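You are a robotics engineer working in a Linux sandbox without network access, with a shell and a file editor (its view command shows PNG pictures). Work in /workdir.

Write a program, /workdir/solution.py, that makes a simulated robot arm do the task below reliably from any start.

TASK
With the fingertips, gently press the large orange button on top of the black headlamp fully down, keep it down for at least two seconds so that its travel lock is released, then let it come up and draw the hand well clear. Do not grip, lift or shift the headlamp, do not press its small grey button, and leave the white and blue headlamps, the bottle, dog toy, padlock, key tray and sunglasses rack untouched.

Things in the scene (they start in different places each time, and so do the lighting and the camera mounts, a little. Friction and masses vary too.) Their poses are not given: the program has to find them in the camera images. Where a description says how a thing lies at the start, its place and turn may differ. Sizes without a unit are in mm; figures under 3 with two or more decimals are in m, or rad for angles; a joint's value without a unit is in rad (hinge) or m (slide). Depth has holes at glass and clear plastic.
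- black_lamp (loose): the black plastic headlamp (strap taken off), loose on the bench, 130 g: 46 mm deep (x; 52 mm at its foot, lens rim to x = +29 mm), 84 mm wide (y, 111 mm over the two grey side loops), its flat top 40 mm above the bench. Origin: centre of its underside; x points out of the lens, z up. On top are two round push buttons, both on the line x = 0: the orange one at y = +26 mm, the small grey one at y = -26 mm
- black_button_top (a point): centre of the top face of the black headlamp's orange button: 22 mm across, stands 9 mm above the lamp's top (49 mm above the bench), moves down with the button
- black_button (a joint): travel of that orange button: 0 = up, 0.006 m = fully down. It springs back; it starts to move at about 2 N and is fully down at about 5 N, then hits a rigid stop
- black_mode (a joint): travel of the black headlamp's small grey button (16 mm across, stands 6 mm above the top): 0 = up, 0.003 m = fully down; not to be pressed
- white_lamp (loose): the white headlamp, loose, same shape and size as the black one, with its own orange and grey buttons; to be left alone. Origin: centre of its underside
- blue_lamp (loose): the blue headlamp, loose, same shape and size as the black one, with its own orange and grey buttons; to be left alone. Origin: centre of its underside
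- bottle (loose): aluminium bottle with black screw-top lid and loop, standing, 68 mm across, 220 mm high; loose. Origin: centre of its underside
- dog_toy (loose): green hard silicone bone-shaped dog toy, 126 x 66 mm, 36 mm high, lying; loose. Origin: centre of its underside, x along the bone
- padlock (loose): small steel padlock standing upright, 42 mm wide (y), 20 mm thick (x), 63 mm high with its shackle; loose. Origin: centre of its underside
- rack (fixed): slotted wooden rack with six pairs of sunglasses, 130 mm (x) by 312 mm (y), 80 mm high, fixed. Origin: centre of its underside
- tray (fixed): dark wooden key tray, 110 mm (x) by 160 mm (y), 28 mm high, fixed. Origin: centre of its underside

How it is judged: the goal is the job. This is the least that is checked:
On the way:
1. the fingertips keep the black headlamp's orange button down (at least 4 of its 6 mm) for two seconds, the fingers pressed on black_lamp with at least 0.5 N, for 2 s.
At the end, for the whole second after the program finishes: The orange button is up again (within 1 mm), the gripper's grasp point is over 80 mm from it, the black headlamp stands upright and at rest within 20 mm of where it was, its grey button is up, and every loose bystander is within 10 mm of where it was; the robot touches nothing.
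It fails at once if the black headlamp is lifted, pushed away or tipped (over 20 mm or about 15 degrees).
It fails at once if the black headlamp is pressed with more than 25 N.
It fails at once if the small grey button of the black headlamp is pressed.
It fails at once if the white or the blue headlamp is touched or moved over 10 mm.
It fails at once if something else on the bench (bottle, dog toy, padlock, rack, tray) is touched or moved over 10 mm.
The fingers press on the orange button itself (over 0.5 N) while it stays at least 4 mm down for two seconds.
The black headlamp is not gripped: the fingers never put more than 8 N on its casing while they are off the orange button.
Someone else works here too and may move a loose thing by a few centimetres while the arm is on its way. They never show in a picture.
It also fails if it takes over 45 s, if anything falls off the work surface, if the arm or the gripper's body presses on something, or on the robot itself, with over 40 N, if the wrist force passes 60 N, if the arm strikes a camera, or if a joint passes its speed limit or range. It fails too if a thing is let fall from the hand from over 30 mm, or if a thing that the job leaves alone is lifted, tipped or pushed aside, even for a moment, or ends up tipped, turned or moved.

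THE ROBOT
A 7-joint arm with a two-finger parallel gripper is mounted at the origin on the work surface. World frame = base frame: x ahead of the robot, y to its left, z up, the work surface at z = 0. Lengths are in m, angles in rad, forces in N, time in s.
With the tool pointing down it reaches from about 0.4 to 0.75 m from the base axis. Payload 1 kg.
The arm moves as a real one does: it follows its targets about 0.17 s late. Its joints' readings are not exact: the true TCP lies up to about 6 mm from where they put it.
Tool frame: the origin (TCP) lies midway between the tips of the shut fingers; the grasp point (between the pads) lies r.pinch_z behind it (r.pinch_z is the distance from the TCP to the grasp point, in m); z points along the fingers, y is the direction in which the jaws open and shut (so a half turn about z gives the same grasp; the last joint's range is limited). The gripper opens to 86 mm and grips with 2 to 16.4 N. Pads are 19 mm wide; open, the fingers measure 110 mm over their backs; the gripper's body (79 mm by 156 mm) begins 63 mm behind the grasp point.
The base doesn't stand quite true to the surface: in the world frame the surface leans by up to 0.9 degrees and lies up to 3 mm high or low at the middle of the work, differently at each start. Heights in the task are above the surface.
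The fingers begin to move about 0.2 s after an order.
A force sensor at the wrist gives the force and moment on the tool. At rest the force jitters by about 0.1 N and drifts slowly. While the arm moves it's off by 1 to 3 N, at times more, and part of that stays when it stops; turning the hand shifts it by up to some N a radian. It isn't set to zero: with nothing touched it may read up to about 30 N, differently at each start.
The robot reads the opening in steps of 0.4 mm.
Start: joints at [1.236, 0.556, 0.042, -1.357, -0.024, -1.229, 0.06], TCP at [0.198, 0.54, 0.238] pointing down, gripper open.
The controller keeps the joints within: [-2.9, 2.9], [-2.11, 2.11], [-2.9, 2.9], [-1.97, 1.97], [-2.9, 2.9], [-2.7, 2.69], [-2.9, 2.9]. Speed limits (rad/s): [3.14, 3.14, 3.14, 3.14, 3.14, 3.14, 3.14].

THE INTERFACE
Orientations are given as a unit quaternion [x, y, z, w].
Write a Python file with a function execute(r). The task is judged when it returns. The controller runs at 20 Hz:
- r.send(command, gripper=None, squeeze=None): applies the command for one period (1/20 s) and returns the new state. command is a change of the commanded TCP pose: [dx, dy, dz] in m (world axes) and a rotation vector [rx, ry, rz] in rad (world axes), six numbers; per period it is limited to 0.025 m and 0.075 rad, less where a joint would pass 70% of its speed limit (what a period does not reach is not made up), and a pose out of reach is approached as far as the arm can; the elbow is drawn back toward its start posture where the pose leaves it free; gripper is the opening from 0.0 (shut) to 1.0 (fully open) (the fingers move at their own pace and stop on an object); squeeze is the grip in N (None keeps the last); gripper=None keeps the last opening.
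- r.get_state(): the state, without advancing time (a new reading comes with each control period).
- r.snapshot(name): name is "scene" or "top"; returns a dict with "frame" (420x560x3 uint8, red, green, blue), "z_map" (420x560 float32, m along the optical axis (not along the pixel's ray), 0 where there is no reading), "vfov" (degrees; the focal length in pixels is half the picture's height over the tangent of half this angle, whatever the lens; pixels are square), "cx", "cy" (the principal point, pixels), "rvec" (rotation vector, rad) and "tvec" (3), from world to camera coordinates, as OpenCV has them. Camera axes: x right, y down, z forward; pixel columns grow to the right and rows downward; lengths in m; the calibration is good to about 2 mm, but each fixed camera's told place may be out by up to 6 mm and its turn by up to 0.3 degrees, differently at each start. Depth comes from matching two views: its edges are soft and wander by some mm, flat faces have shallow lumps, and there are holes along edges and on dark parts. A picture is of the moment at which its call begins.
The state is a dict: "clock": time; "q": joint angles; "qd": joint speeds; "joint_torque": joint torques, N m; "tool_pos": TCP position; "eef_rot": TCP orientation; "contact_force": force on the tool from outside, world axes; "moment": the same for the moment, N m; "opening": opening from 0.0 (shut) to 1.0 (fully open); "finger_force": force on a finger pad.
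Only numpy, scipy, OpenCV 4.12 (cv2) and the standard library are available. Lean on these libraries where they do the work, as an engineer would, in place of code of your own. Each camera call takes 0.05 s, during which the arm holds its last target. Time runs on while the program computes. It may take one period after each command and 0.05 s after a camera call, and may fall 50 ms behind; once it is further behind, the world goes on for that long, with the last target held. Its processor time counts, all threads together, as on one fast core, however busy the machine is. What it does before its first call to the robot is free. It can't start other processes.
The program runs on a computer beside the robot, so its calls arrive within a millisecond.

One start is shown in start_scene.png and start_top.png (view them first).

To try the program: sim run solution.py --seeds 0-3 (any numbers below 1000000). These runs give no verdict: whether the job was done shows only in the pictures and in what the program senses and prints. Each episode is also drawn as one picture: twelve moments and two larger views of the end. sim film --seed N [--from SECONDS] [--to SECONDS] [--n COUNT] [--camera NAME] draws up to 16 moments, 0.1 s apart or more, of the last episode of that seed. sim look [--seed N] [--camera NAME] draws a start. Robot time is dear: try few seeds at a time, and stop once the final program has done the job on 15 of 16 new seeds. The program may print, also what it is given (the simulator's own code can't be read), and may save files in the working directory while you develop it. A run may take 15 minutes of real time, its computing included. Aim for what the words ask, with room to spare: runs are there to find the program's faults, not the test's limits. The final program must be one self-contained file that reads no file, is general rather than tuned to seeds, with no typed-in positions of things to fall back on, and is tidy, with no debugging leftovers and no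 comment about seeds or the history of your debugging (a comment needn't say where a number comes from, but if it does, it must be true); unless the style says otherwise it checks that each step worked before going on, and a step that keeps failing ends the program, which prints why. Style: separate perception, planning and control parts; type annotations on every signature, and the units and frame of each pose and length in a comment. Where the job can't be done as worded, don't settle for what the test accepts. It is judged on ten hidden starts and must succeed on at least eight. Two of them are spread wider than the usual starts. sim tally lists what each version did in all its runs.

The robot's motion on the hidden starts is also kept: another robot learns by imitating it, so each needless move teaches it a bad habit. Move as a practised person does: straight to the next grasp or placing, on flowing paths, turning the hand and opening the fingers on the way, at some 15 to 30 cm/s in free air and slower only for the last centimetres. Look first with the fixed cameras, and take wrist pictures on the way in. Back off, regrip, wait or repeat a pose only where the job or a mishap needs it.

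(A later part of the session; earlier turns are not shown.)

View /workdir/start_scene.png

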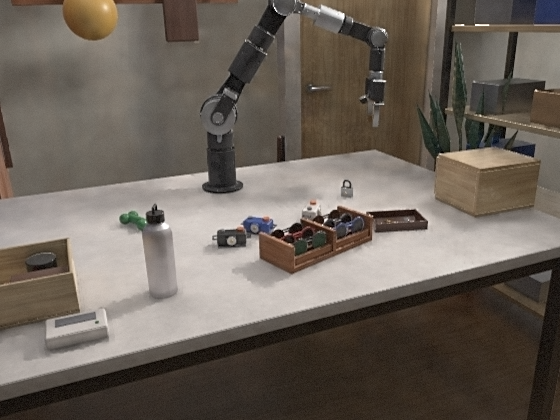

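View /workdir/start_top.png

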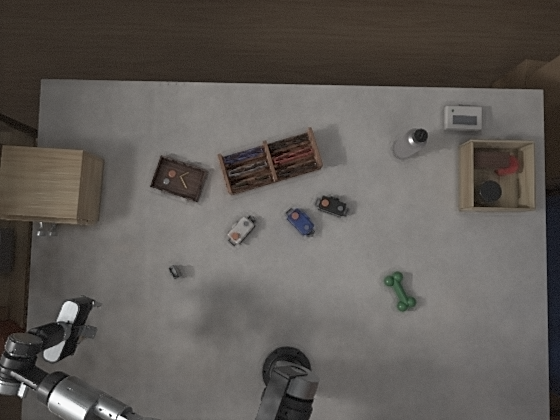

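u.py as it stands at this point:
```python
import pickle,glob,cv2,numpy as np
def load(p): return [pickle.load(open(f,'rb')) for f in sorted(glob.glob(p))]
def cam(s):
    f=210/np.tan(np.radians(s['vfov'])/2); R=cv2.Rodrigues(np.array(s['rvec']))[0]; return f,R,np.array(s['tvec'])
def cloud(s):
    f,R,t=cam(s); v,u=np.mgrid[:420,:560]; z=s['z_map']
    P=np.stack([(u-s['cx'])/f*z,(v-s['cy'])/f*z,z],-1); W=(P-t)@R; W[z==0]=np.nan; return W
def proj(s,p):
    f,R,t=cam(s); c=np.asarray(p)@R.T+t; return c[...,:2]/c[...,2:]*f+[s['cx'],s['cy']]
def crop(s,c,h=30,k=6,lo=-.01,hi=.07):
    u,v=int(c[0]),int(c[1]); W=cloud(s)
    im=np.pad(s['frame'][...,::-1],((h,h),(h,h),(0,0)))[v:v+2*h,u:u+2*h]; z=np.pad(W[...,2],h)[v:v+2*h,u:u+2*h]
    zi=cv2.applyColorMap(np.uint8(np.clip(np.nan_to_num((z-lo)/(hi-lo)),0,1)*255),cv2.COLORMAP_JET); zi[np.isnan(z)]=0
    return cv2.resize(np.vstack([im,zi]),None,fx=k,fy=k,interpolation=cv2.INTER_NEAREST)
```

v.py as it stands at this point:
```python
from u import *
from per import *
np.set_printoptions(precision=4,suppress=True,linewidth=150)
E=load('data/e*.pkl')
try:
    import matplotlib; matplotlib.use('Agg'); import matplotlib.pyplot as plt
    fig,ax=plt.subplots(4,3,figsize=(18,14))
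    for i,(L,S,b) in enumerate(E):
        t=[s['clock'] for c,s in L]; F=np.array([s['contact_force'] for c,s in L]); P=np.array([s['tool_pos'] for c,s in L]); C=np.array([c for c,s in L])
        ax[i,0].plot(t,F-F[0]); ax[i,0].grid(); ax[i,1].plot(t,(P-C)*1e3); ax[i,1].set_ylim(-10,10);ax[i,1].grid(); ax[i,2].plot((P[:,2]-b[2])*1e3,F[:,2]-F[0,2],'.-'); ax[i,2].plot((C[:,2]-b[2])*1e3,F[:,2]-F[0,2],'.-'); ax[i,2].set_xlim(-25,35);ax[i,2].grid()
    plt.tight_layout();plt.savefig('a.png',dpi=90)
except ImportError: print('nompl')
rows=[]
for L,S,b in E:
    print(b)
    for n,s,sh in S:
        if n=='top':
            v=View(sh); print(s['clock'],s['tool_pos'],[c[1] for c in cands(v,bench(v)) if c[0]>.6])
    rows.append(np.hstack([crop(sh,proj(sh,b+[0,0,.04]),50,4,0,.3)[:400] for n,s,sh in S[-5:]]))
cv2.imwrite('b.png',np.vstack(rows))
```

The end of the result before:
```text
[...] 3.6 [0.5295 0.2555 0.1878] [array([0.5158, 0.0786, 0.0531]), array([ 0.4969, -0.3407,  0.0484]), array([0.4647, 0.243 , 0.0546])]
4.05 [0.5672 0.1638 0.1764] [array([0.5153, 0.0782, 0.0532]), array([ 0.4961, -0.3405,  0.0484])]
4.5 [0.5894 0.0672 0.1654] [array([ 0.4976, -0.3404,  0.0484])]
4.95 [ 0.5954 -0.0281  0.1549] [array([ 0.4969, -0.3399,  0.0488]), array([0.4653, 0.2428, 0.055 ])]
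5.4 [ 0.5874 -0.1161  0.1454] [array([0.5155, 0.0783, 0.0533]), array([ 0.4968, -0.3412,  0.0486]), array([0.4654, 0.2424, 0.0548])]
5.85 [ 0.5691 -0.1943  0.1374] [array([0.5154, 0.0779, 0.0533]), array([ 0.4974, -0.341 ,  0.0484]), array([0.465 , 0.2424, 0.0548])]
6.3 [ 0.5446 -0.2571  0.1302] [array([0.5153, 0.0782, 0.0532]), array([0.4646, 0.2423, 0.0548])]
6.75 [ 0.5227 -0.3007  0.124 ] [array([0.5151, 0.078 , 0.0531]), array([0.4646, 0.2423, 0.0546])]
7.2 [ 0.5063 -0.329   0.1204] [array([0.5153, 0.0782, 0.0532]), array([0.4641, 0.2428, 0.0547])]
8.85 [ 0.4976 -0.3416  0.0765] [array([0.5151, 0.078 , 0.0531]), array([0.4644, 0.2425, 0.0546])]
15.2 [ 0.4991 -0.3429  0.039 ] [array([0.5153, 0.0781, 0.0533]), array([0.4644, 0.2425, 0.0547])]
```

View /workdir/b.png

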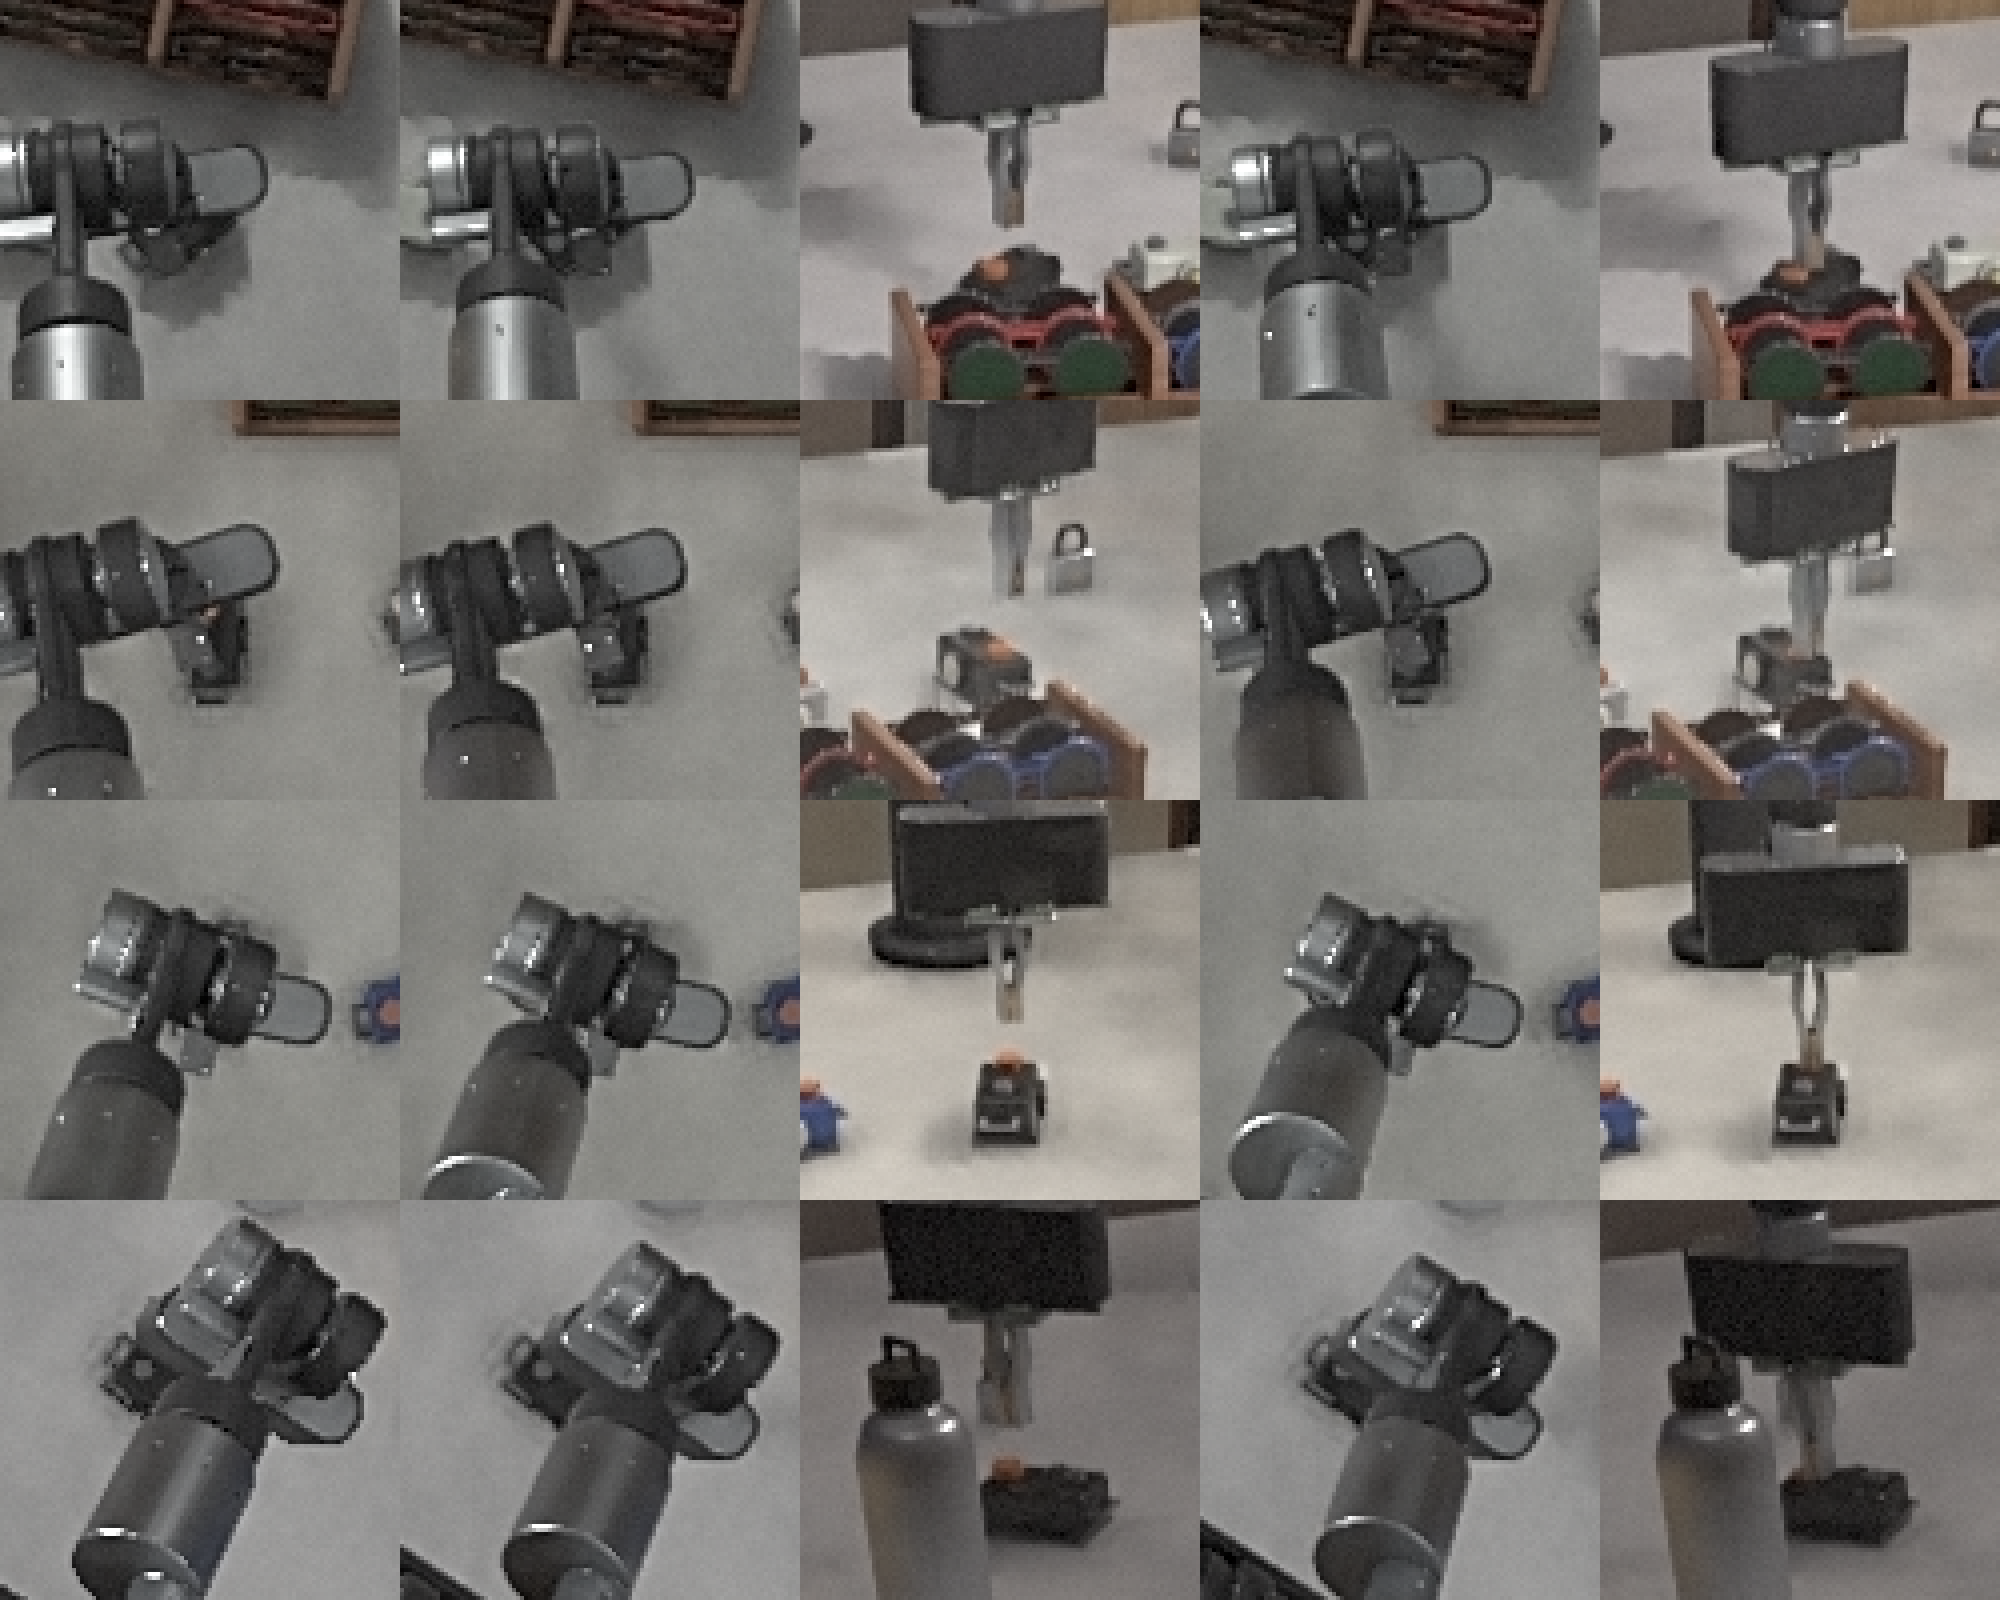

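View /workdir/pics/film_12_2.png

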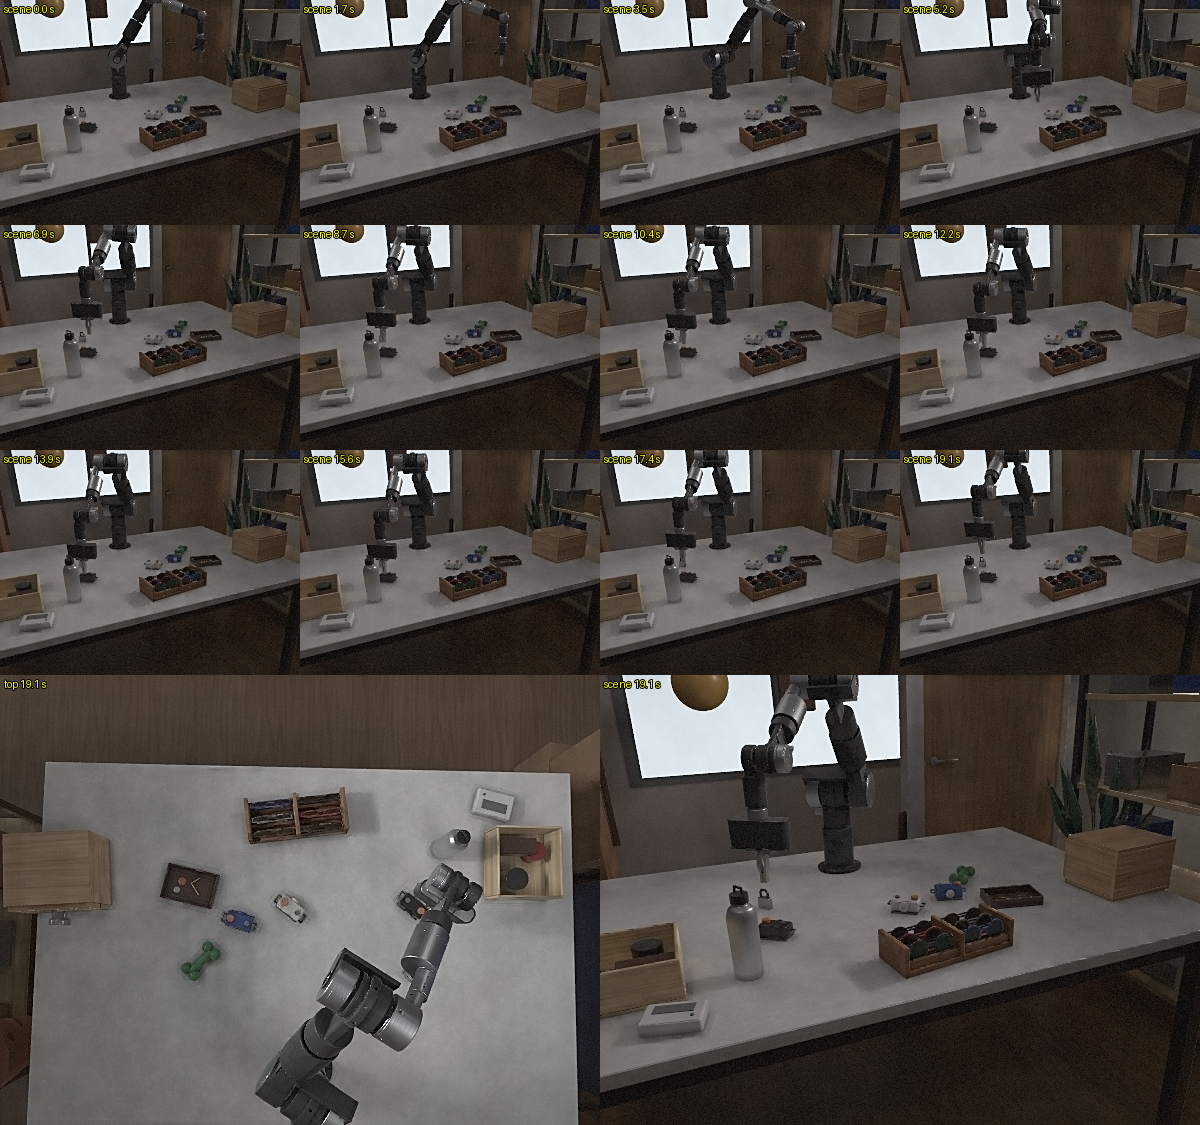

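```bash
cd /workdir; cat > v.py <<'E'
from u import *
from scipy.spatial.transform import Rotation
np.set_printoptions(precision=2,suppress=True,linewidth=170)
E=load('data/e*.pkl')
for L,S,b in E:
    t0=S[-4][1]['clock']; s0=S[-4][1]
    print(b, s0['q'], s0['opening'])
    for i,(c,s) in enumerate(L):
        if s['clock']>t0-1.5 and i%4==0 or i%15==0: print('%.2f'%s['clock'],'cz %.1f z %.1f'%((c[2]-b[2])*1e3,(s['tool_pos'][2]-b[2])*1e3),(s['tool_pos']-c)[:2]*1e3,s['contact_force']-s0['contact_force'],(s['moment']-s0['moment'])*10)
E
python v.py
```

```text
[0.53 0.05 0.05] [ 0.22  0.71 -0.11 -1.65  0.09 -0.79 -0.03] 0.004196866962824409
0.10 cz 191.6 z 191.7 [-0.11  0.11] [ 1.08 -0.1  -0.05] [-0.77 -0.31  0.49]
0.90 cz 181.8 z 188.5 [-13.07   8.29] [ 0.74  0.43 -0.06] [-0.63 -0.12  0.42]
1.75 cz 157.3 z 163.5 [-21.35  19.13] [ 0.41  0.26 -0.6 ] [-0.66 -0.16  0.16]
2.60 cz 125.3 z 132.4 [-17.36  29.11] [0.16 0.65 0.36] [-0.48  0.01 -0.01]
3.45 cz 94.9 z 100.8 [-6.74 28.32] [0.2  0.54 0.64] [-0.02  0.19  0.01]
4.30 cz 74.7 z 78.1 [ 0.32 14.36] [ 0.78  0.64 -0.17] [ 0.21  0.15 -0.05]
4.80 cz 70.2 z 71.5 [1.16 3.94] [0.28 0.35 0.15] [0.05 0.07 0.05]
5.00 cz 62.0 z 69.7 [1.5  0.18] [-0.12 -0.5   0.34] [-0.13  0.12 -0.04]
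5.10 cz 54.0 z 66.0 [ 2.25 -0.03] [0.45 0.37 0.34] [ 0.03 -0.06  0.01]
5.20 cz 46.0 z 58.3 [ 1.44 -0.13] [-0.08  0.07  0.19] [-0.02  0.11  0.08]
5.40 cz 30.0 z 42.5 [ 1.44 -0.36] [-0.04 -0.56 -0.31] [-0.   -0.02  0.06]
5.60 cz 30.0 z 31.4 [ 0.84 -0.53] [-0.09  0.21 -0.4 ] [-0.08  0.19  0.01]
5.80 cz 30.0 z 30.2 [ 1.45 -0.54] [ 0.1  -0.14  0.01] [ 0.02  0.08 -0.01]
5.85 cz 30.0 z 30.0 [ 1.33 -0.5 ] [-0.01 -0.12  0.02] [-0.06  0.06 -0.05]
6.00 cz 30.0 z 29.3 [ 1.13 -0.56] [-0.47 -0.37  0.15] [-0.08  0.12  0.01]
6.30 cz 29.5 z 28.2 [ 0.62 -0.69] [-0.1  -0.08 -0.12] [0.01 0.1  0.11]
6.50 cz 27.5 z 28.2 [ 1.12 -0.58] [ 0.11 -0.24 -0.04] [-0.04  0.15  0.07]
6.70 cz 25.5 z 27.3 [ 1.38 -0.49] [-0.11 -0.32  0.12] [-0.03  0.08  0.02]
6.90 cz 23.5 z 26.3 [ 1.81 -0.42] [ 0.19  0.02 -0.1 ] [0.03 0.06 0.01]
7.10 cz 21.5 z 25.4 [ 2.23 -0.34] [ 0.23 -0.07  0.07] [0.02 0.08 0.03]
7.30 cz 19.5 z 23.4 [ 2.38 -0.32] [ 0.1  -0.55 -0.28] [0.04 0.01 0.03]
7.45 cz 18.0 z 20.6 [ 1.75 -0.43] [ 0.2  -0.1   0.28] [-0.04  0.11 -0.03]
7.50 cz 17.5 z 19.9 [ 1.67 -0.43] [-0.02 -0.11  0.38] [0.04 0.07 0.02]
7.70 cz 15.5 z 17.5 [ 1.5  -0.46] [ 0.26 -0.29  0.13] [-0.05  0.03 -0.01]
7.90 cz 13.5 z 15.4 [ 1.48 -0.46] [ 0.23 -0.16  0.18] [-0.02  0.07  0.05]
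8.10 cz 11.5 z 13.4 [ 1.44 -0.49] [ 0.11 -0.12  0.4 ] [-0.06  0.02 -0.03]
8.20 cz 10.5 z 12.3 [ 1.45 -0.5 ] [0.41 0.27 0.04] [0.02 0.08 0.01]
8.30 cz 9.5 z 11.4 [ 1.45 -0.48] [-0.01  0.06  0.44] [0.01 0.08 0.03]
8.50 cz 7.5 z 9.4 [ 1.46 -0.49] [ 0.31 -0.07  0.11] [-0.07  0.02 -0.03]
8.70 cz 5.5 z 7.3 [ 1.45 -0.48] [ 0.02 -0.1  -0.04] [0.   0.01 0.02]
8.90 cz 3.5 z 5.4 [ 1.46 -0.47] [-0.07 -0.13  0.07] [0.02 0.04 0.02]
8.95 cz 3.0 z 4.9 [ 1.45 -0.48] [-0.05 -0.02 -0.04] [-0.1   0.1   0.01]
9.10 cz 1.5 z 3.4 [ 1.46 -0.49] [ 0.1  -0.25 -0.03] [-0.04  0.12  0.02]
9.30 cz -0.5 z 1.8 [ 1.49 -0.47] [-0.37  0.36  2.56] [0.18 1.28 0.04]
9.50 cz -2.5 z -0.3 [ 1.47 -0.49] [-0.74  0.15  3.35] [ 0.31  1.84 -0.01]
9.70 cz -4.5 z -2.3 [ 1.47 -0.51] [-0.86  0.27  4.8 ] [ 0.31  2.26 -0.05]
9.90 cz -6.5 z -3.5 [ 1.9  -0.54] [-2.29  0.49  9.75] [ 0.52  3.93 -0.1 ]
10.10 cz -6.5 z -3.6 [ 2.62 -0.65] [-2.82  0.69 12.77] [ 0.59  5.14 -0.17]
10.30 cz -6.5 z -3.7 [ 2.88 -0.65] [-2.78  0.52 13.17] [ 0.46  5.24 -0.15]
10.45 cz -6.5 z -3.7 [ 2.94 -0.69] [-2.63  0.76 13.79] [ 0.59  4.88 -0.09]
10.50 cz -6.5 z -3.7 [ 2.96 -0.67] [-2.74  0.66 14.16] [ 0.67  4.85 -0.1 ]
10.70 cz -6.5 z -3.7 [ 2.94 -0.68] [-2.74  0.74 14.76] [ 0.7   5.15 -0.17]
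10.90 cz -6.5 z -3.8 [ 2.95 -0.67] [-2.76  0.77 15.24] [ 0.84  5.24 -0.14]
11.10 cz -6.5 z -3.8 [ 2.97 -0.69] [-2.86  0.81 15.74] [ 0.75  5.44 -0.16]
11.20 cz -6.5 z -3.8 [ 2.97 -0.67] [-2.81  0.85 15.88] [ 0.86  5.47 -0.2 ]
11.30 cz -6.5 z -3.8 [ 2.96 -0.68] [-2.99  0.91 16.05] [ 0.93  5.59 -0.17]
11.50 cz -6.5 z -3.8 [ 2.95 -0.68] [-2.99  0.92 16.55] [ 1.    5.63 -0.17]
11.70 cz -6.5 z -3.9 [ 2.93 -0.68] [-3.11  0.82 16.97] [ 0.91  5.76 -0.19]
11.90 cz -6.5 z -3.9 [ 2.96 -0.68] [-3.17  1.04 17.35] [ 1.    5.88 -0.12]
12.05 cz -6.0 z -3.9 [ 2.95 -0.68] [-3.24  0.9  17.56] [ 0.99  5.97 -0.13]
12.20 cz -4.5 z -3.9 [ 2.98 -0.67] [-3.2   1.07 17.5 ] [ 1.04  6.06 -0.19]
12.40 cz -2.5 z -3.8 [ 2.95 -0.71] [-2.83  0.88 17.52] [ 1.13  5.33 -0.11]
12.60 cz -0.5 z -3.7 [ 2.86 -0.68] [-1.11  0.77 13.07] [ 0.9   2.07 -0.09]
12.80 cz 1.5 z -3.3 [ 2.75 -0.67] [0.9  0.33 6.14] [ 0.45 -1.59  0.09]
13.00 cz 3.5 z -1.5 [ 1.65 -0.92] [ 1.33 -0.64  4.31] [-0.2  -2.43  0.04]
13.20 cz 5.5 z 2.4 [ 0.57 -1.05] [ 0.74 -0.37  2.3 ] [-0.42 -1.54  0.  ]
13.40 cz 7.5 z 4.7 [-0.31 -0.12] [ 0.59 -0.19  0.08] [ 0.15 -0.13  0.04]
13.55 cz 13.5 z 6.6 [-0.71 -0.47] [0.53 0.09 0.02] [ 0.05 -0.12  0.05]
13.60 cz 18.5 z 7.5 [-1.38 -0.36] [ 0.39 -0.3  -0.72] [ 0.07 -0.09  0.07]
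13.80 cz 38.5 z 23.4 [ 0.54 -0.11] [ 0.67 -0.82 -0.54] [ 0.05  0.1  -0.03]
14.00 cz 58.5 z 43.3 [ 1.22 -0.08] [ 0.27 -0.43 -0.17] [-0.01  0.21  0.06]
14.20 cz 78.5 z 63.2 [ 1.37 -0.2 ] [ 0.67 -0.15  0.69] [-0.01  0.08  0.1 ]
14.30 cz 88.5 z 73.2 [ 1.36 -0.28] [ 0.19 -0.17 -0.21] [0.04 0.09 0.05]
14.40 cz 98.5 z 83.3 [ 1.35 -0.46] [0.13 0.08 0.29] [-0.03  0.1  -0.  ]
[0.48 0.15 0.06] [ 0.44  0.64 -0.13 -1.72  0.11 -0.78 -0.04] 0.004196866962824409
0.10 cz 171.6 z 172.7 [0.26 0.55] [-0.55  0.28  0.81] [ 1.27 -1.52 -0.59]
0.90 cz 160.0 z 170.9 [-14.79  11.13] [-1.16  0.17 -0.09] [ 1.05 -1.13 -0.52]
1.75 cz 132.7 z 147.0 [-20.17  23.49] [-0.27  1.17 -0.29] [ 0.55 -0.97 -0.52]
2.60 cz 100.6 z 113.9 [-12.11  28.15] [-0.35 -0.73 -0.05] [ 0.1  -0.74 -0.26]
3.45 cz 76.6 z 87.2 [-2.41 18.27] [-0.3   0.16  0.9 ] [ 0.19 -0.03 -0.05]
4.15 cz 70.0 z 77.3 [ 1.58 -0.17] [ 0.27 -0.56  0.14] [-0.16 -0.03  0.07]
4.30 cz 58.0 z 75.3 [2.25 0.7 ] [ 0.41 -0.15  0.83] [-0.04 -0.05  0.08]
4.35 cz 54.0 z 72.7 [2.52 0.73] [ 0.35 -0.54  0.  ] [-0.01 -0.03  0.  ]
4.55 cz 38.0 z 57.1 [1.71 0.57] [ 0.73  0.51 -0.12] [0.02 0.04 0.1 ]
4.75 cz 30.0 z 41.6 [1.43 0.35] [ 0.04 -0.8   0.14] [-0.01 -0.1   0.14]
4.95 cz 30.0 z 37.5 [1.88 0.43] [ 0.28 -0.01  0.03] [0.03 0.03 0.04]
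5.05 cz 30.0 z 37.1 [1.85 0.48] [ 0.05 -0.19  0.14] [ 0.08 -0.03  0.02]
5.15 cz 30.0 z 36.8 [1.75 0.46] [-0.15 -0.24 -0.02] [ 0.02 -0.01  0.05]
5.35 cz 30.0 z 36.1 [1.52 0.35] [ 0.21 -0.03  0.47] [-0.01  0.03  0.07]
5.65 cz 28.5 z 35.5 [1.44 0.3 ] [-0.02 -0.15  0.4 ] [ 0.01 -0.    0.08]
5.85 cz 26.5 z 34.7 [1.67 0.4 ] [ 0.25 -0.21  0.15] [ 0.03 -0.05  0.06]
5.90 cz 26.0 z 34.5 [1.75 0.45] [ 0.24 -0.39  0.37] [0.01 0.02 0.02]
6.05 cz 24.5 z 33.8 [2.04 0.56] [ 0.17 -0.19  0.27] [0.03 0.03 0.05]
6.25 cz 22.5 z 32.7 [2.45 0.72] [ 0.08 -0.23  0.39] [ 0.04 -0.    0.06]
6.45 cz 20.5 z 29.4 [1.92 0.52] [0.23 0.03 0.24] [0.13 0.01 0.05]
6.65 cz 18.5 z 27.0 [1.8  0.48] [ 0.32 -0.15  0.2 ] [ 0.05 -0.1   0.  ]
6.85 cz 16.5 z 25.0 [1.76 0.46] [ 0.39 -0.06  0.4 ] [ 0.09 -0.01  0.05]
7.05 cz 14.5 z 22.9 [1.75 0.45] [ 0.1  -0.32  0.34] [0.08 0.04 0.06]
7.25 cz 12.5 z 20.9 [1.74 0.46] [ 0.13  0.08 -0.07] [ 0.12 -0.1   0.06]
7.40 cz 11.0 z 19.4 [1.76 0.46] [ 0.23 -0.15  0.47] [ 0.04 -0.13 -0.03]
7.45 cz 10.5 z 18.9 [1.74 0.46] [ 0.3  -0.11  0.19] [-0.14 -0.07  0.02]
7.65 cz 8.5 z 16.9 [1.75 0.43] [ 0.3  -0.19  0.17] [ 0.05 -0.12  0.04]
7.85 cz 6.5 z 14.9 [1.74 0.46] [ 0.53 -0.02  0.32] [ 0.   -0.15  0.09]
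8.05 cz 4.5 z 12.9 [1.73 0.47] [0.39 0.17 0.08] [ 0.05 -0.08 -0.07]
8.15 cz 3.5 z 11.9 [1.73 0.45] [ 0.15 -0.08  0.35] [ 0.05 -0.08  0.  ]
8.25 cz 2.5 z 10.9 [1.73 0.46] [ 0.27 -0.38  0.48] [-0.02 -0.    0.04]
8.45 cz 0.5 z 8.9 [1.73 0.47] [-0.06 -0.15  0.63] [ 0.09 -0.   -0.02]
8.65 cz -1.5 z 6.9 [1.74 0.45] [ 0.19 -0.65  0.08] [0.1  0.04 0.09]
8.85 cz -3.5 z 4.9 [1.73 0.45] [0.06 0.   0.09] [ 0.09 -0.02  0.02]
8.90 cz -4.0 z 4.4 [1.72 0.46] [ 0.13 -0.25  0.17] [ 0.03 -0.02  0.06]
9.05 cz -5.5 z 2.9 [1.75 0.47] [-0.15 -0.55  0.28] [-0.01  0.03  0.07]
9.25 cz -7.5 z 0.9 [1.73 0.48] [ 0.08 -0.26  0.49] [0.03 0.1  0.04]
9.45 cz -9.5 z -1.1 [1.76 0.46] [ 0.17 -0.15  0.41] [-0.04  0.05  0.09]
9.65 cz -11.5 z -3.1 [1.73 0.46] [ 0.31 -0.62  0.44] [-0.06  0.04  0.07]
9.85 cz -13.5 z -5.1 [1.75 0.47] [ 0.33 -0.33  0.6 ] [-0.02 -0.03  0.02]
10.05 cz -15.5 z -6.7 [1.79 0.48] [-0.54 -0.21  2.45] [0.24 1.28 0.02]
10.25 cz -17.5 z -8.7 [1.78 0.51] [-0.88 -0.16  3.52] [0.17 1.63 0.06]
10.40 cz -19.0 z -10.3 [1.79 0.49] [-0.85  0.01  4.22] [0.32 2.03 0.09]
10.45 cz -19.5 z -10.8 [1.79 0.51] [-0.84  0.15  4.18] [0.4  2.22 0.06]
10.65 cz -21.5 z -12.6 [1.79 0.52] [-1.39  0.06  8.14] [0.69 3.91 0.08]
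10.85 cz -22.0 z -12.7 [1.88 0.5 ] [-3.32  0.12 14.09] [0.54 7.18 0.01]
11.05 cz -22.0 z -12.7 [1.9  0.51] [-3.65  0.17 15.02] [ 0.6   8.13 -0.02]
11.15 cz -22.0 z -12.7 [1.9  0.52] [-3.63  0.21 15.29] [ 0.71  7.84 -0.01]
11.25 cz -22.0 z -12.7 [1.91 0.53] [-3.67  0.18 15.87] [ 0.71  8.   -0.08]
11.45 cz -22.0 z -12.8 [1.9  0.52] [-3.88  0.29 16.31] [0.8  8.19 0.01]
11.65 cz -22.0 z -12.8 [1.9  0.53] [-3.88  0.39 16.8 ] [ 0.89  8.36 -0.08]
11.85 cz -22.0 z -12.8 [1.9  0.52] [-3.98  0.27 17.23] [ 0.86  8.47 -0.06]
11.90 cz -22.0 z -12.8 [1.91 0.53] [-3.84  0.28 17.15] [0.83 8.52 0.01]
12.05 cz -22.0 z -12.8 [1.91 0.51] [-4.07  0.33 17.51] [ 0.88  8.56 -0.07]
12.25 cz -22.0 z -12.8 [1.88 0.52] [-3.94  0.4  17.84] [0.9  8.75 0.04]
12.45 cz -22.0 z -12.8 [1.9  0.53] [-4.14  0.34 18.3 ] [ 0.91  8.8  -0.04]
12.65 cz -22.0 z -12.8 [1.91 0.54] [-4.07  0.43 18.67] [ 1.01  9.02 -0.04]
12.95 cz -20.5 z -12.8 [1.92 0.52] [-4.3   0.46 18.84] [ 1.12  9.12 -0.14]
13.15 cz -18.5 z -12.8 [1.91 0.51] [-3.94  0.51 18.69] [ 1.31  8.9  -0.02]
13.35 cz -16.5 z -12.8 [1.85 0.5 ] [-2.51  0.8  16.83] [ 1.91  5.83 -0.09]
13.50 cz -15.0 z -12.6 [1.83 0.51] [-0.74  0.63  9.46] [1.54 1.86 0.01]
13.55 cz -14.5 z -12.6 [1.81 0.51] [-0.17  0.6   7.47] [1.5  0.84 0.02]
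13.75 cz -12.5 z -11.5 [1.75 0.46] [0.98 0.79 4.7 ] [ 1.92 -1.45 -0.09]
13.95 cz -10.5 z -8.7 [ 0.54 -0.34] [0.34 0.22 3.31] [ 0.76 -1.37 -0.  ]
14.15 cz -8.5 z -5.8 [-1.7 -0.7] [-0.48  0.26 -0.23] [0.   0.35 0.  ]
14.25 cz -7.5 z -3.9 [-0.79 -0.67] [ 0.11 -0.34  0.22] [-0.04 -0.09  0.04]
14.35 cz -2.0 z -2.4 [-0.14 -0.3 ] [ 0.36 -0.11 -0.03] [ 0.08 -0.12  0.01]
14.55 cz 18.0 z 9.8 [1.   0.34] [ 0.47 -0.12 -0.26] [0.08 0.05 0.04]
14.75 cz 38.0 z 29.3 [1.76 0.91] [ 0.11 -0.44  0.12] [-0.05 -0.05  0.09]
14.95 cz 58.0 z 49.2 [1.72 0.99] [-0.23 -0.31 -0.14] [0.03 0.09 0.09]
15.00 cz 63.0 z 54.2 [1.76 0.74] [-0.22 -0.49 -0.34] [0.   0.06 0.04]
15.15 cz 78.0 z 69.3 [1.69 0.61] [-0.59  0.36 -0.04] [-0.07  0.03  0.12]
[ 0.43 -0.09  0.04] [ 0.07  0.63 -0.29 -1.88  0.28 -0.67 -0.19] 0.004196866962824409
0.10 cz 192.1 z 192.1 [-0.44  0.21] [-0.02  0.42  0.23] [ 0.26  0.11 -0.48]
0.90 cz 185.5 z 190.7 [-10.28  10.97] [ 0.21  1.26 -0.47] [ 0.18  0.16 -0.5 ]
1.75 cz 168.5 z 175.7 [-17.1   21.41] [ 0.76 -0.28  0.83] [ 0.17 -0.04 -0.45]
2.60 cz 144.4 z 152.7 [-14.39  31.34] [ 0.44  0.52 -1.02] [ 0.18 -0.14 -0.34]
3.45 cz 117.7 z 126.2 [-4.71 34.99] [-0.89  0.86 -0.24] [ 0.2  -0.02 -0.29]
4.30 cz 93.6 z 103.2 [ 5.1  28.76] [1.01 0.78 0.4 ] [ 0.5  -0.15 -0.08]
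5.15 cz 76.6 z 82.2 [ 6.17 16.24] [0.51 0.53 0.09] [ 0.31 -0.11  0.04]
5.95 cz 70.1 z 73.6 [2.81 5.18] [ 0.27  0.08 -0.1 ] [-0.09  0.04  0.08]
6.00 cz 70.0 z 73.4 [2.68 4.82] [-0.24  0.17 -0.22] [-0.01  0.06  0.  ]
6.15 cz 62.0 z 72.7 [2.54 3.5 ] [-0.    0.3   0.34] [ 0.09 -0.03  0.05]
6.35 cz 46.0 z 61.6 [1.09 0.09] [-0.18  0.62 -0.27] [-0.26  0.07  0.08]
6.55 cz 30.0 z 45.5 [1.72 2.09] [-0.16  0.34 -0.05] [-0.01 -0.01  0.09]
6.75 cz 30.0 z 34.4 [1.36 2.71] [0.34 0.44 0.09] [-0.09 -0.01  0.  ]
6.95 cz 30.0 z 33.4 [2.1  2.89] [-0.14  0.21 -0.08] [ 0.05 -0.1   0.03]
7.15 cz 30.0 z 33.2 [2.02 2.99] [ 0.08 -0.   -0.06] [-0.05  0.02  0.05]
7.45 cz 29.5 z 33.0 [1.96 3.04] [-0.03  0.02  0.13] [-0.01 -0.01  0.01]
7.60 cz 28.0 z 32.4 [2.04 3.04] [ 0.02 -0.2   0.3 ] [-0.02 -0.06  0.04]
7.65 cz 27.5 z 31.9 [1.95 3.06] [ 0.03 -0.2   0.18] [0.06 0.03 0.05]
7.85 cz 25.5 z 30.0 [1.9  3.05] [ 0.1  -0.23  0.17] [-0.03 -0.04  0.01]
8.05 cz 23.5 z 28.0 [1.92 3.05] [ 0.24 -0.08  0.23] [-0.03 -0.08  0.04]
8.25 cz 21.5 z 26.0 [1.93 3.05] [ 0.02  0.15 -0.12] [-0.02 -0.02  0.02]
8.35 cz 20.5 z 25.0 [1.93 3.05] [ 0.33 -0.09  0.07] [ 0.   -0.02  0.06]
8.45 cz 19.5 z 24.1 [1.95 3.05] [ 0.11 -0.1   0.01] [-0.03  0.04  0.08]
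8.65 cz 17.5 z 22.0 [1.93 3.04] [0.25 0.28 0.1 ] [-0.01 -0.03  0.02]
8.85 cz 15.5 z 20.0 [1.96 3.03] [ 0.04  0.16 -0.04] [ 0.13 -0.04  0.03]
9.05 cz 13.5 z 18.0 [1.94 3.06] [ 0.18  0.51 -0.18] [-0.01 -0.04  0.02]
9.10 cz 13.0 z 17.5 [1.94 3.04] [ 0.44  0.34 -0.  ] [0.02 0.   0.1 ]
9.25 cz 11.5 z 16.0 [1.93 3.06] [-0.14  0.15  0.25] [ 0.06 -0.03  0.05]
9.45 cz 9.5 z 14.1 [1.95 3.05] [-0.13 -0.17  0.22] [0.01 0.07 0.05]
9.65 cz 7.5 z 12.0 [1.96 3.06] [ 0.04 -0.01 -0.  ] [ 0.   -0.06  0.09]
9.85 cz 5.5 z 10.0 [1.94 3.06] [ 0.22 -0.03  0.21] [-0.08 -0.03  0.04]
10.05 cz 3.5 z 8.0 [1.93 3.06] [0.15 0.33 0.02] [ 0.03 -0.03 -0.08]
10.25 cz 1.5 z 6.0 [1.93 3.04] [ 0.15 -0.18  0.  ] [ 0.03 -0.05  0.08]
10.45 cz -0.5 z 4.1 [1.95 3.06] [-0.27  0.02 -0.09] [-0.06  0.01  0.04]
10.60 cz -2.0 z 2.5 [1.94 3.05] [-0.    0.13  0.07] [-0.   -0.02  0.11]
10.65 cz -2.5 z 2.3 [1.96 3.05] [-0.6   0.44  1.83] [0.51 0.71 0.04]
10.85 cz -4.5 z 0.3 [1.99 3.05] [-0.21  0.6   2.9 ] [0.76 0.93 0.03]
11.05 cz -6.5 z -1.7 [2.01 3.06] [-0.53  0.66  4.2 ] [1.07 1.1  0.06]
11.25 cz -8.5 z -3.7 [2.06 3.06] [-0.97  1.27  8.88] [2.04 1.32 0.11]
11.35 cz -9.0 z -3.7 [2.09 3.04] [-1.97  1.9  13.21] [3.6  3.88 0.05]
11.45 cz -9.0 z -3.8 [2.09 3.03] [-2.62  2.36 15.83] [4.26 5.06 0.04]
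11.65 cz -9.0 z -3.8 [2.09 3.05] [-2.97  2.34 16.89] [4.55 5.7  0.09]
11.85 cz -9.0 z -3.8 [2.07 3.05] [-2.99  2.28 16.94] [4.63 5.82 0.08]
12.05 cz -9.0 z -3.8 [2.07 3.04] [-3.    2.27 16.9 ] [ 4.64  5.82 -0.04]
12.10 cz -9.0 z -3.8 [2.08 3.04] [-3.09  2.26 17.12] [4.63 5.76 0.04]
12.25 cz -9.0 z -3.8 [2.09 3.04] [-2.87  2.28 16.94] [4.57 5.78 0.09]
12.45 cz -9.0 z -3.8 [2.08 3.05] [-2.99  2.22 17.07] [ 4.57  5.8  -0.02]
12.65 cz -9.0 z -3.8 [2.08 3.02] [-2.99  2.34 16.93] [4.6  5.75 0.02]
12.85 cz -9.0 z -3.8 [2.07 3.01] [-2.91  2.23 16.88] [ 4.69  5.9  -0.  ]
13.05 cz -9.0 z -3.8 [2.08 3.04] [-2.91  2.37 16.98] [4.55 5.81 0.01]
13.25 cz -9.0 z -3.8 [2.08 3.04] [-2.85  2.34 17.01] [4.57 5.75 0.05]
13.55 cz -7.5 z -3.8 [2.09 3.05] [-2.92  2.42 17.04] [4.61 5.83 0.02]
13.70 cz -6.0 z -3.8 [2.07 3.04] [-2.91  2.38 16.98] [4.61 5.8  0.04]
13.75 cz -5.5 z -3.8 [2.08 3.07] [-2.69  2.03 16.58] [4.11 5.16 0.06]
13.95 cz -3.5 z -3.7 [2.05 3.07] [-1.15  1.39 14.6 ] [2.51 2.16 0.05]
14.15 cz -1.5 z -3.7 [2.02 3.09] [ 0.48 -0.03  8.43] [-0.27 -1.21  0.11]
14.35 cz 0.5 z -2.8 [1.63 3.3 ] [ 2.05 -0.85  4.26] [-1.69 -3.08  0.01]
14.45 cz 1.5 z -1.0 [0.28 3.75] [1.29 0.04 3.32] [-0.39 -2.68  0.04]
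14.55 cz 2.5 z 1.1 [-0.21  3.74] [1.05 0.03 2.4 ] [-0.3  -2.32  0.12]
14.75 cz 4.5 z 4.1 [-0.88  4.05] [-0.18  0.82 -0.2 ] [-0.05  0.03  0.07]
14.95 cz 11.0 z 7.4 [1.03 3.51] [ 0.14  0.21 -0.27] [ 0.05 -0.04  0.06]
15.15 cz 31.0 z 19.2 [1.44 3.2 ] [0.75 0.45 0.67] [ 0.02 -0.15  0.04]
15.20 cz 36.0 z 24.0 [1.75 3.14] [0.16 0.09 0.36] [-0.09 -0.13  0.04]
15.35 cz 51.0 z 38.7 [1.94 3.19] [ 0.3   0.49 -0.48] [0.   0.06 0.06]
15.55 cz 71.0 z 58.5 [1.88 3.15] [ 0.83  0.15 -0.73] [ 0.02 -0.01  0.07]
15.75 cz 91.0 z 78.5 [1.85 3.11] [ 0.34 -0.09 -0.14] [ 0.01 -0.08  0.08]
[ 0.5  -0.34  0.05] [-0.53  0.81 -0.05 -1.41  0.04 -0.93  0.01] 0.004196866962824409
0.10 cz 189.8 z 189.9 [-0.19  0.11] [ 0.39  0.32 -0.41] [-0.72  4.18 -0.99]
0.90 cz 185.7 z 190.6 [-8.99  4.18] [ 0.75 -0.08  0.46] [-0.5   3.93 -1.03]
1.75 cz 174.9 z 177.9 [-18.97  11.37] [ 0.26 -0.51 -0.48] [-0.18  3.84 -0.93]
2.60 cz 158.7 z 162.6 [-22.32  22.45] [0.5  0.34 0.23] [ 0.21  3.42 -0.79]
3.45 cz 139.0 z 143.3 [-17.75  34.47] [-0.26  1.67  0.13] [ 0.93  2.86 -0.68]
4.30 cz 118.2 z 122.3 [-5.97 38.69] [ 0.73  1.54 -0.22] [ 1.44  2.03 -0.54]
5.15 cz 98.8 z 102.6 [ 5.37 31.81] [-0.34 -0.14 -0.36] [ 0.88  1.03 -0.31]
6.00 cz 83.1 z 86.9 [ 9.23 17.41] [-0.49 -0.65 -0.32] [-0.04  0.8  -0.2 ]
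6.85 cz 73.2 z 74.6 [5.95 8.09] [ 0.36 -0.1   0.23] [-0.1   0.24 -0.  ]
7.50 cz 70.1 z 70.1 [3.19 2.98] [ 0.1   0.36 -0.23] [ 0.12 -0.16 -0.12]
7.65 cz 66.0 z 69.1 [1.36 0.56] [-0.31 -0.1  -0.02] [-0.02 -0.02 -0.01]
7.70 cz 62.0 z 68.5 [1.34 0.12] [-0.06  0.29 -0.27] [-0.05 -0.02 -0.07]
7.90 cz 46.0 z 59.5 [ 1.88 -0.53] [-1.01 -0.64  0.18] [ 0.12 -0.07  0.07]
8.10 cz 30.0 z 42.8 [ 1.3  -0.35] [ 0.49 -0.04  1.21] [ 0.07 -0.06  0.03]
8.30 cz 30.0 z 31.3 [ 0.67 -0.01] [-0.29  0.45 -0.27] [ 0.02 -0.03 -0.04]
8.40 cz 30.0 z 30.9 [ 1.26 -0.6 ] [0.1  0.17 0.08] [ 0.01 -0.06 -0.03]
8.50 cz 30.0 z 30.1 [ 1.06 -0.45] [ 0.19 -0.11 -0.27] [0.1  0.03 0.05]
8.70 cz 30.0 z 28.9 [ 0.76 -0.21] [ 0.06 -0.04 -0.09] [ 0.05 -0.07  0.06]
9.00 cz 29.5 z 27.6 [0.34 0.01] [ 0.15  0.05 -0.29] [ 0.04 -0.03  0.01]
9.20 cz 27.5 z 28.5 [ 1.03 -0.35] [ 0.03  0.16 -0.29] [ 0.12 -0.02  0.02]
9.25 cz 27.0 z 28.2 [ 0.98 -0.32] [ 0.09  0.12 -0.25] [ 0.09 -0.07 -0.05]
9.40 cz 25.5 z 27.3 [ 1.13 -0.4 ] [-0.09  0.2   0.05] [-0.01  0.02 -0.03]
9.60 cz 23.5 z 26.2 [ 1.37 -0.6 ] [-0.11 -0.24 -0.06] [ 0.1  -0.11  0.01]
9.80 cz 21.5 z 25.1 [ 1.67 -0.73] [-0.07 -0.02  0.08] [ 0.06  0.01 -0.06]
10.00 cz 19.5 z 24.1 [ 1.96 -0.96] [-0.3   0.16  0.19] [ 0.09 -0.03  0.03]
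10.20 cz 17.5 z 20.4 [ 1.38 -0.53] [-0.28 -0.19 -0.12] [0.11 0.02 0.03]
10.40 cz 15.5 z 17.6 [ 1.25 -0.49] [-0.29  0.1  -0.14] [ 0.05 -0.01 -0.02]
10.60 cz 13.5 z 15.4 [ 1.2  -0.46] [-0.2   0.06 -0.05] [ 0.03 -0.04  0.08]
10.75 cz 12.0 z 13.9 [ 1.14 -0.45] [ 0.23  0.3  -0.22] [ 0.05 -0.01 -0.02]
10.80 cz 11.5 z 13.4 [ 1.16 -0.44] [-0.05  0.05  0.19] [ 0.01  0.05 -0.04]
11.00 cz 9.5 z 11.4 [ 1.17 -0.44] [ 0.08 -0.06 -0.1 ] [ 0.01 -0.    0.08]
11.20 cz 7.5 z 9.4 [ 1.16 -0.45] [0.05 0.26 0.3 ] [0.   0.07 0.01]
11.40 cz 5.5 z 7.3 [ 1.15 -0.42] [-0.04 -0.06  0.27] [ 0.11 -0.02  0.01]
11.50 cz 4.5 z 6.3 [ 1.15 -0.45] [-0.27 -0.12  0.  ] [ 0.02 -0.06  0.04]
11.60 cz 3.5 z 5.3 [ 1.13 -0.43] [-0.24  0.1  -0.07] [ 0.08 -0.06 -0.  ]
11.80 cz 1.5 z 3.3 [ 1.15 -0.43] [-0.14  0.19  0.3 ] [ 0.05  0.06 -0.02]
12.00 cz -0.5 z 1.3 [ 1.15 -0.44] [0.16 0.01 0.36] [ 0.01 -0.03  0.04]
12.20 cz -2.5 z -0.6 [ 1.16 -0.42] [ 0.13 -0.01  0.04] [ 0.12 -0.02  0.08]
12.25 cz -3.0 z -1.2 [ 1.14 -0.45] [ 0.32  0.07 -0.11] [ 0.01  0.02 -0.06]
12.40 cz -4.5 z -2.7 [ 1.15 -0.43] [0.08 0.22 0.23] [ 0.04 -0.01 -0.01]
12.60 cz -6.5 z -4.2 [ 1.17 -0.42] [-0.7   0.45  2.21] [ 1.29  1.03 -0.04]
12.80 cz -8.5 z -6.2 [ 1.19 -0.43] [-0.67  1.26  3.6 ] [ 1.64  1.46 -0.06]
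13.00 cz -10.5 z -8.3 [ 1.21 -0.39] [-0.9   1.14  4.5 ] [ 2.18  1.87 -0.13]
13.20 cz -12.5 z -9.1 [ 1.46 -0.7 ] [-1.61  2.21  9.17] [ 3.87  3.37 -0.16]
13.40 cz -12.5 z -9.2 [ 1.84 -1.22] [-2.08  2.58 12.42] [ 4.56  4.49 -0.08]
13.60 cz -12.5 z -9.2 [ 2.03 -1.42] [-2.28  2.54 12.84] [ 4.68  4.56 -0.11]
13.75 cz -12.5 z -9.2 [ 2.04 -1.43] [-2.07  2.83 13.48] [ 4.68  4.41 -0.09]
13.80 cz -12.5 z -9.2 [ 2.01 -1.43] [-2.08  2.74 13.49] [ 4.7   4.48 -0.08]
14.00 cz -12.5 z -9.2 [ 2.04 -1.45] [-2.06  2.74 13.94] [ 4.94  4.62 -0.08]
14.20 cz -12.5 z -9.2 [ 2.03 -1.43] [-2.14  2.91 14.46] [ 5.06  4.65 -0.09]
14.40 cz -12.5 z -9.3 [ 2.05 -1.4 ] [-2.13  3.02 14.86] [ 5.28  4.79 -0.04]
14.50 cz -12.5 z -9.3 [ 2.   -1.42] [-2.24  2.98 15.12] [ 5.3   4.93 -0.13]
14.60 cz -12.5 z -9.3 [ 2.05 -1.42] [-2.14  3.17 15.31] [ 5.35  4.93 -0.09]
14.80 cz -12.5 z -9.3 [ 2.05 -1.43] [-2.28  3.23 15.64] [ 5.46  5.07 -0.15]
15.00 cz -12.5 z -9.3 [ 2.04 -1.41] [-2.24  3.45 16.1 ] [ 5.63  5.18 -0.1 ]
15.20 cz -12.5 z -9.3 [ 2.05 -1.41] [-2.33  3.49 16.38] [ 5.82  5.2  -0.09]
15.35 cz -12.0 z -9.3 [ 2.03 -1.45] [-2.56  3.52 16.43] [ 5.81  5.28 -0.11]
15.50 cz -10.5 z -9.3 [ 2.03 -1.43] [-2.47  3.62 16.86] [ 5.89  5.47 -0.14]
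15.70 cz -8.5 z -9.3 [ 2.02 -1.45] [-2.12  3.31 16.77] [ 5.49  4.94 -0.14]
15.90 cz -6.5 z -9.3 [ 2.01 -1.42] [-1.07  2.54 15.  ] [ 3.59  2.84 -0.03]
16.10 cz -4.5 z -9.1 [ 1.97 -1.36] [-0.    0.8   8.38] [ 0.61 -0.06  0.13]
16.30 cz -2.5 z -8.5 [ 1.96 -1.36] [ 1.43 -0.36  4.75] [-1.45 -2.41  0.26]
16.50 cz -0.5 z -4.6 [ 0.7  -0.65] [ 1.2  -0.85  2.54] [-1.52 -1.56  0.04]
16.70 cz 1.5 z -2.4 [-0.73  1.09] [-0.36  0.3  -0.46] [ 0.2  -0.05 -0.  ]
16.85 cz 7.5 z 0.2 [-0.48  0.79] [ 0.04 -0.27 -0.31] [-0.05 -0.13 -0.03]
16.90 cz 12.5 z 1.1 [-0.92  1.15] [-0.22 -0.43  0.42] [-0.02 -0.21 -0.06]
17.10 cz 32.5 z 17.1 [0.06 0.43] [ 0.49  1.44 -0.37] [ 0.03 -0.18  0.02]
17.30 cz 52.5 z 37.3 [ 0.85 -0.19] [-0.01  0.27  0.1 ] [ 0.07 -0.07  0.05]
17.50 cz 72.5 z 57.3 [ 1.05 -0.3 ] [ 0.17 -0.16 -0.9 ] [ 0.1  -0.04  0.03]
17.60 cz 82.5 z 67.2 [ 1.07 -0.39] [ 0.71 -0.02  0.42] [ 0.03 -0.06  0.  ]
17.70 cz 92.5 z 77.2 [ 1.08 -0.43] [ 0.06 -0.28 -0.66] [0.1  0.01 0.01]
```

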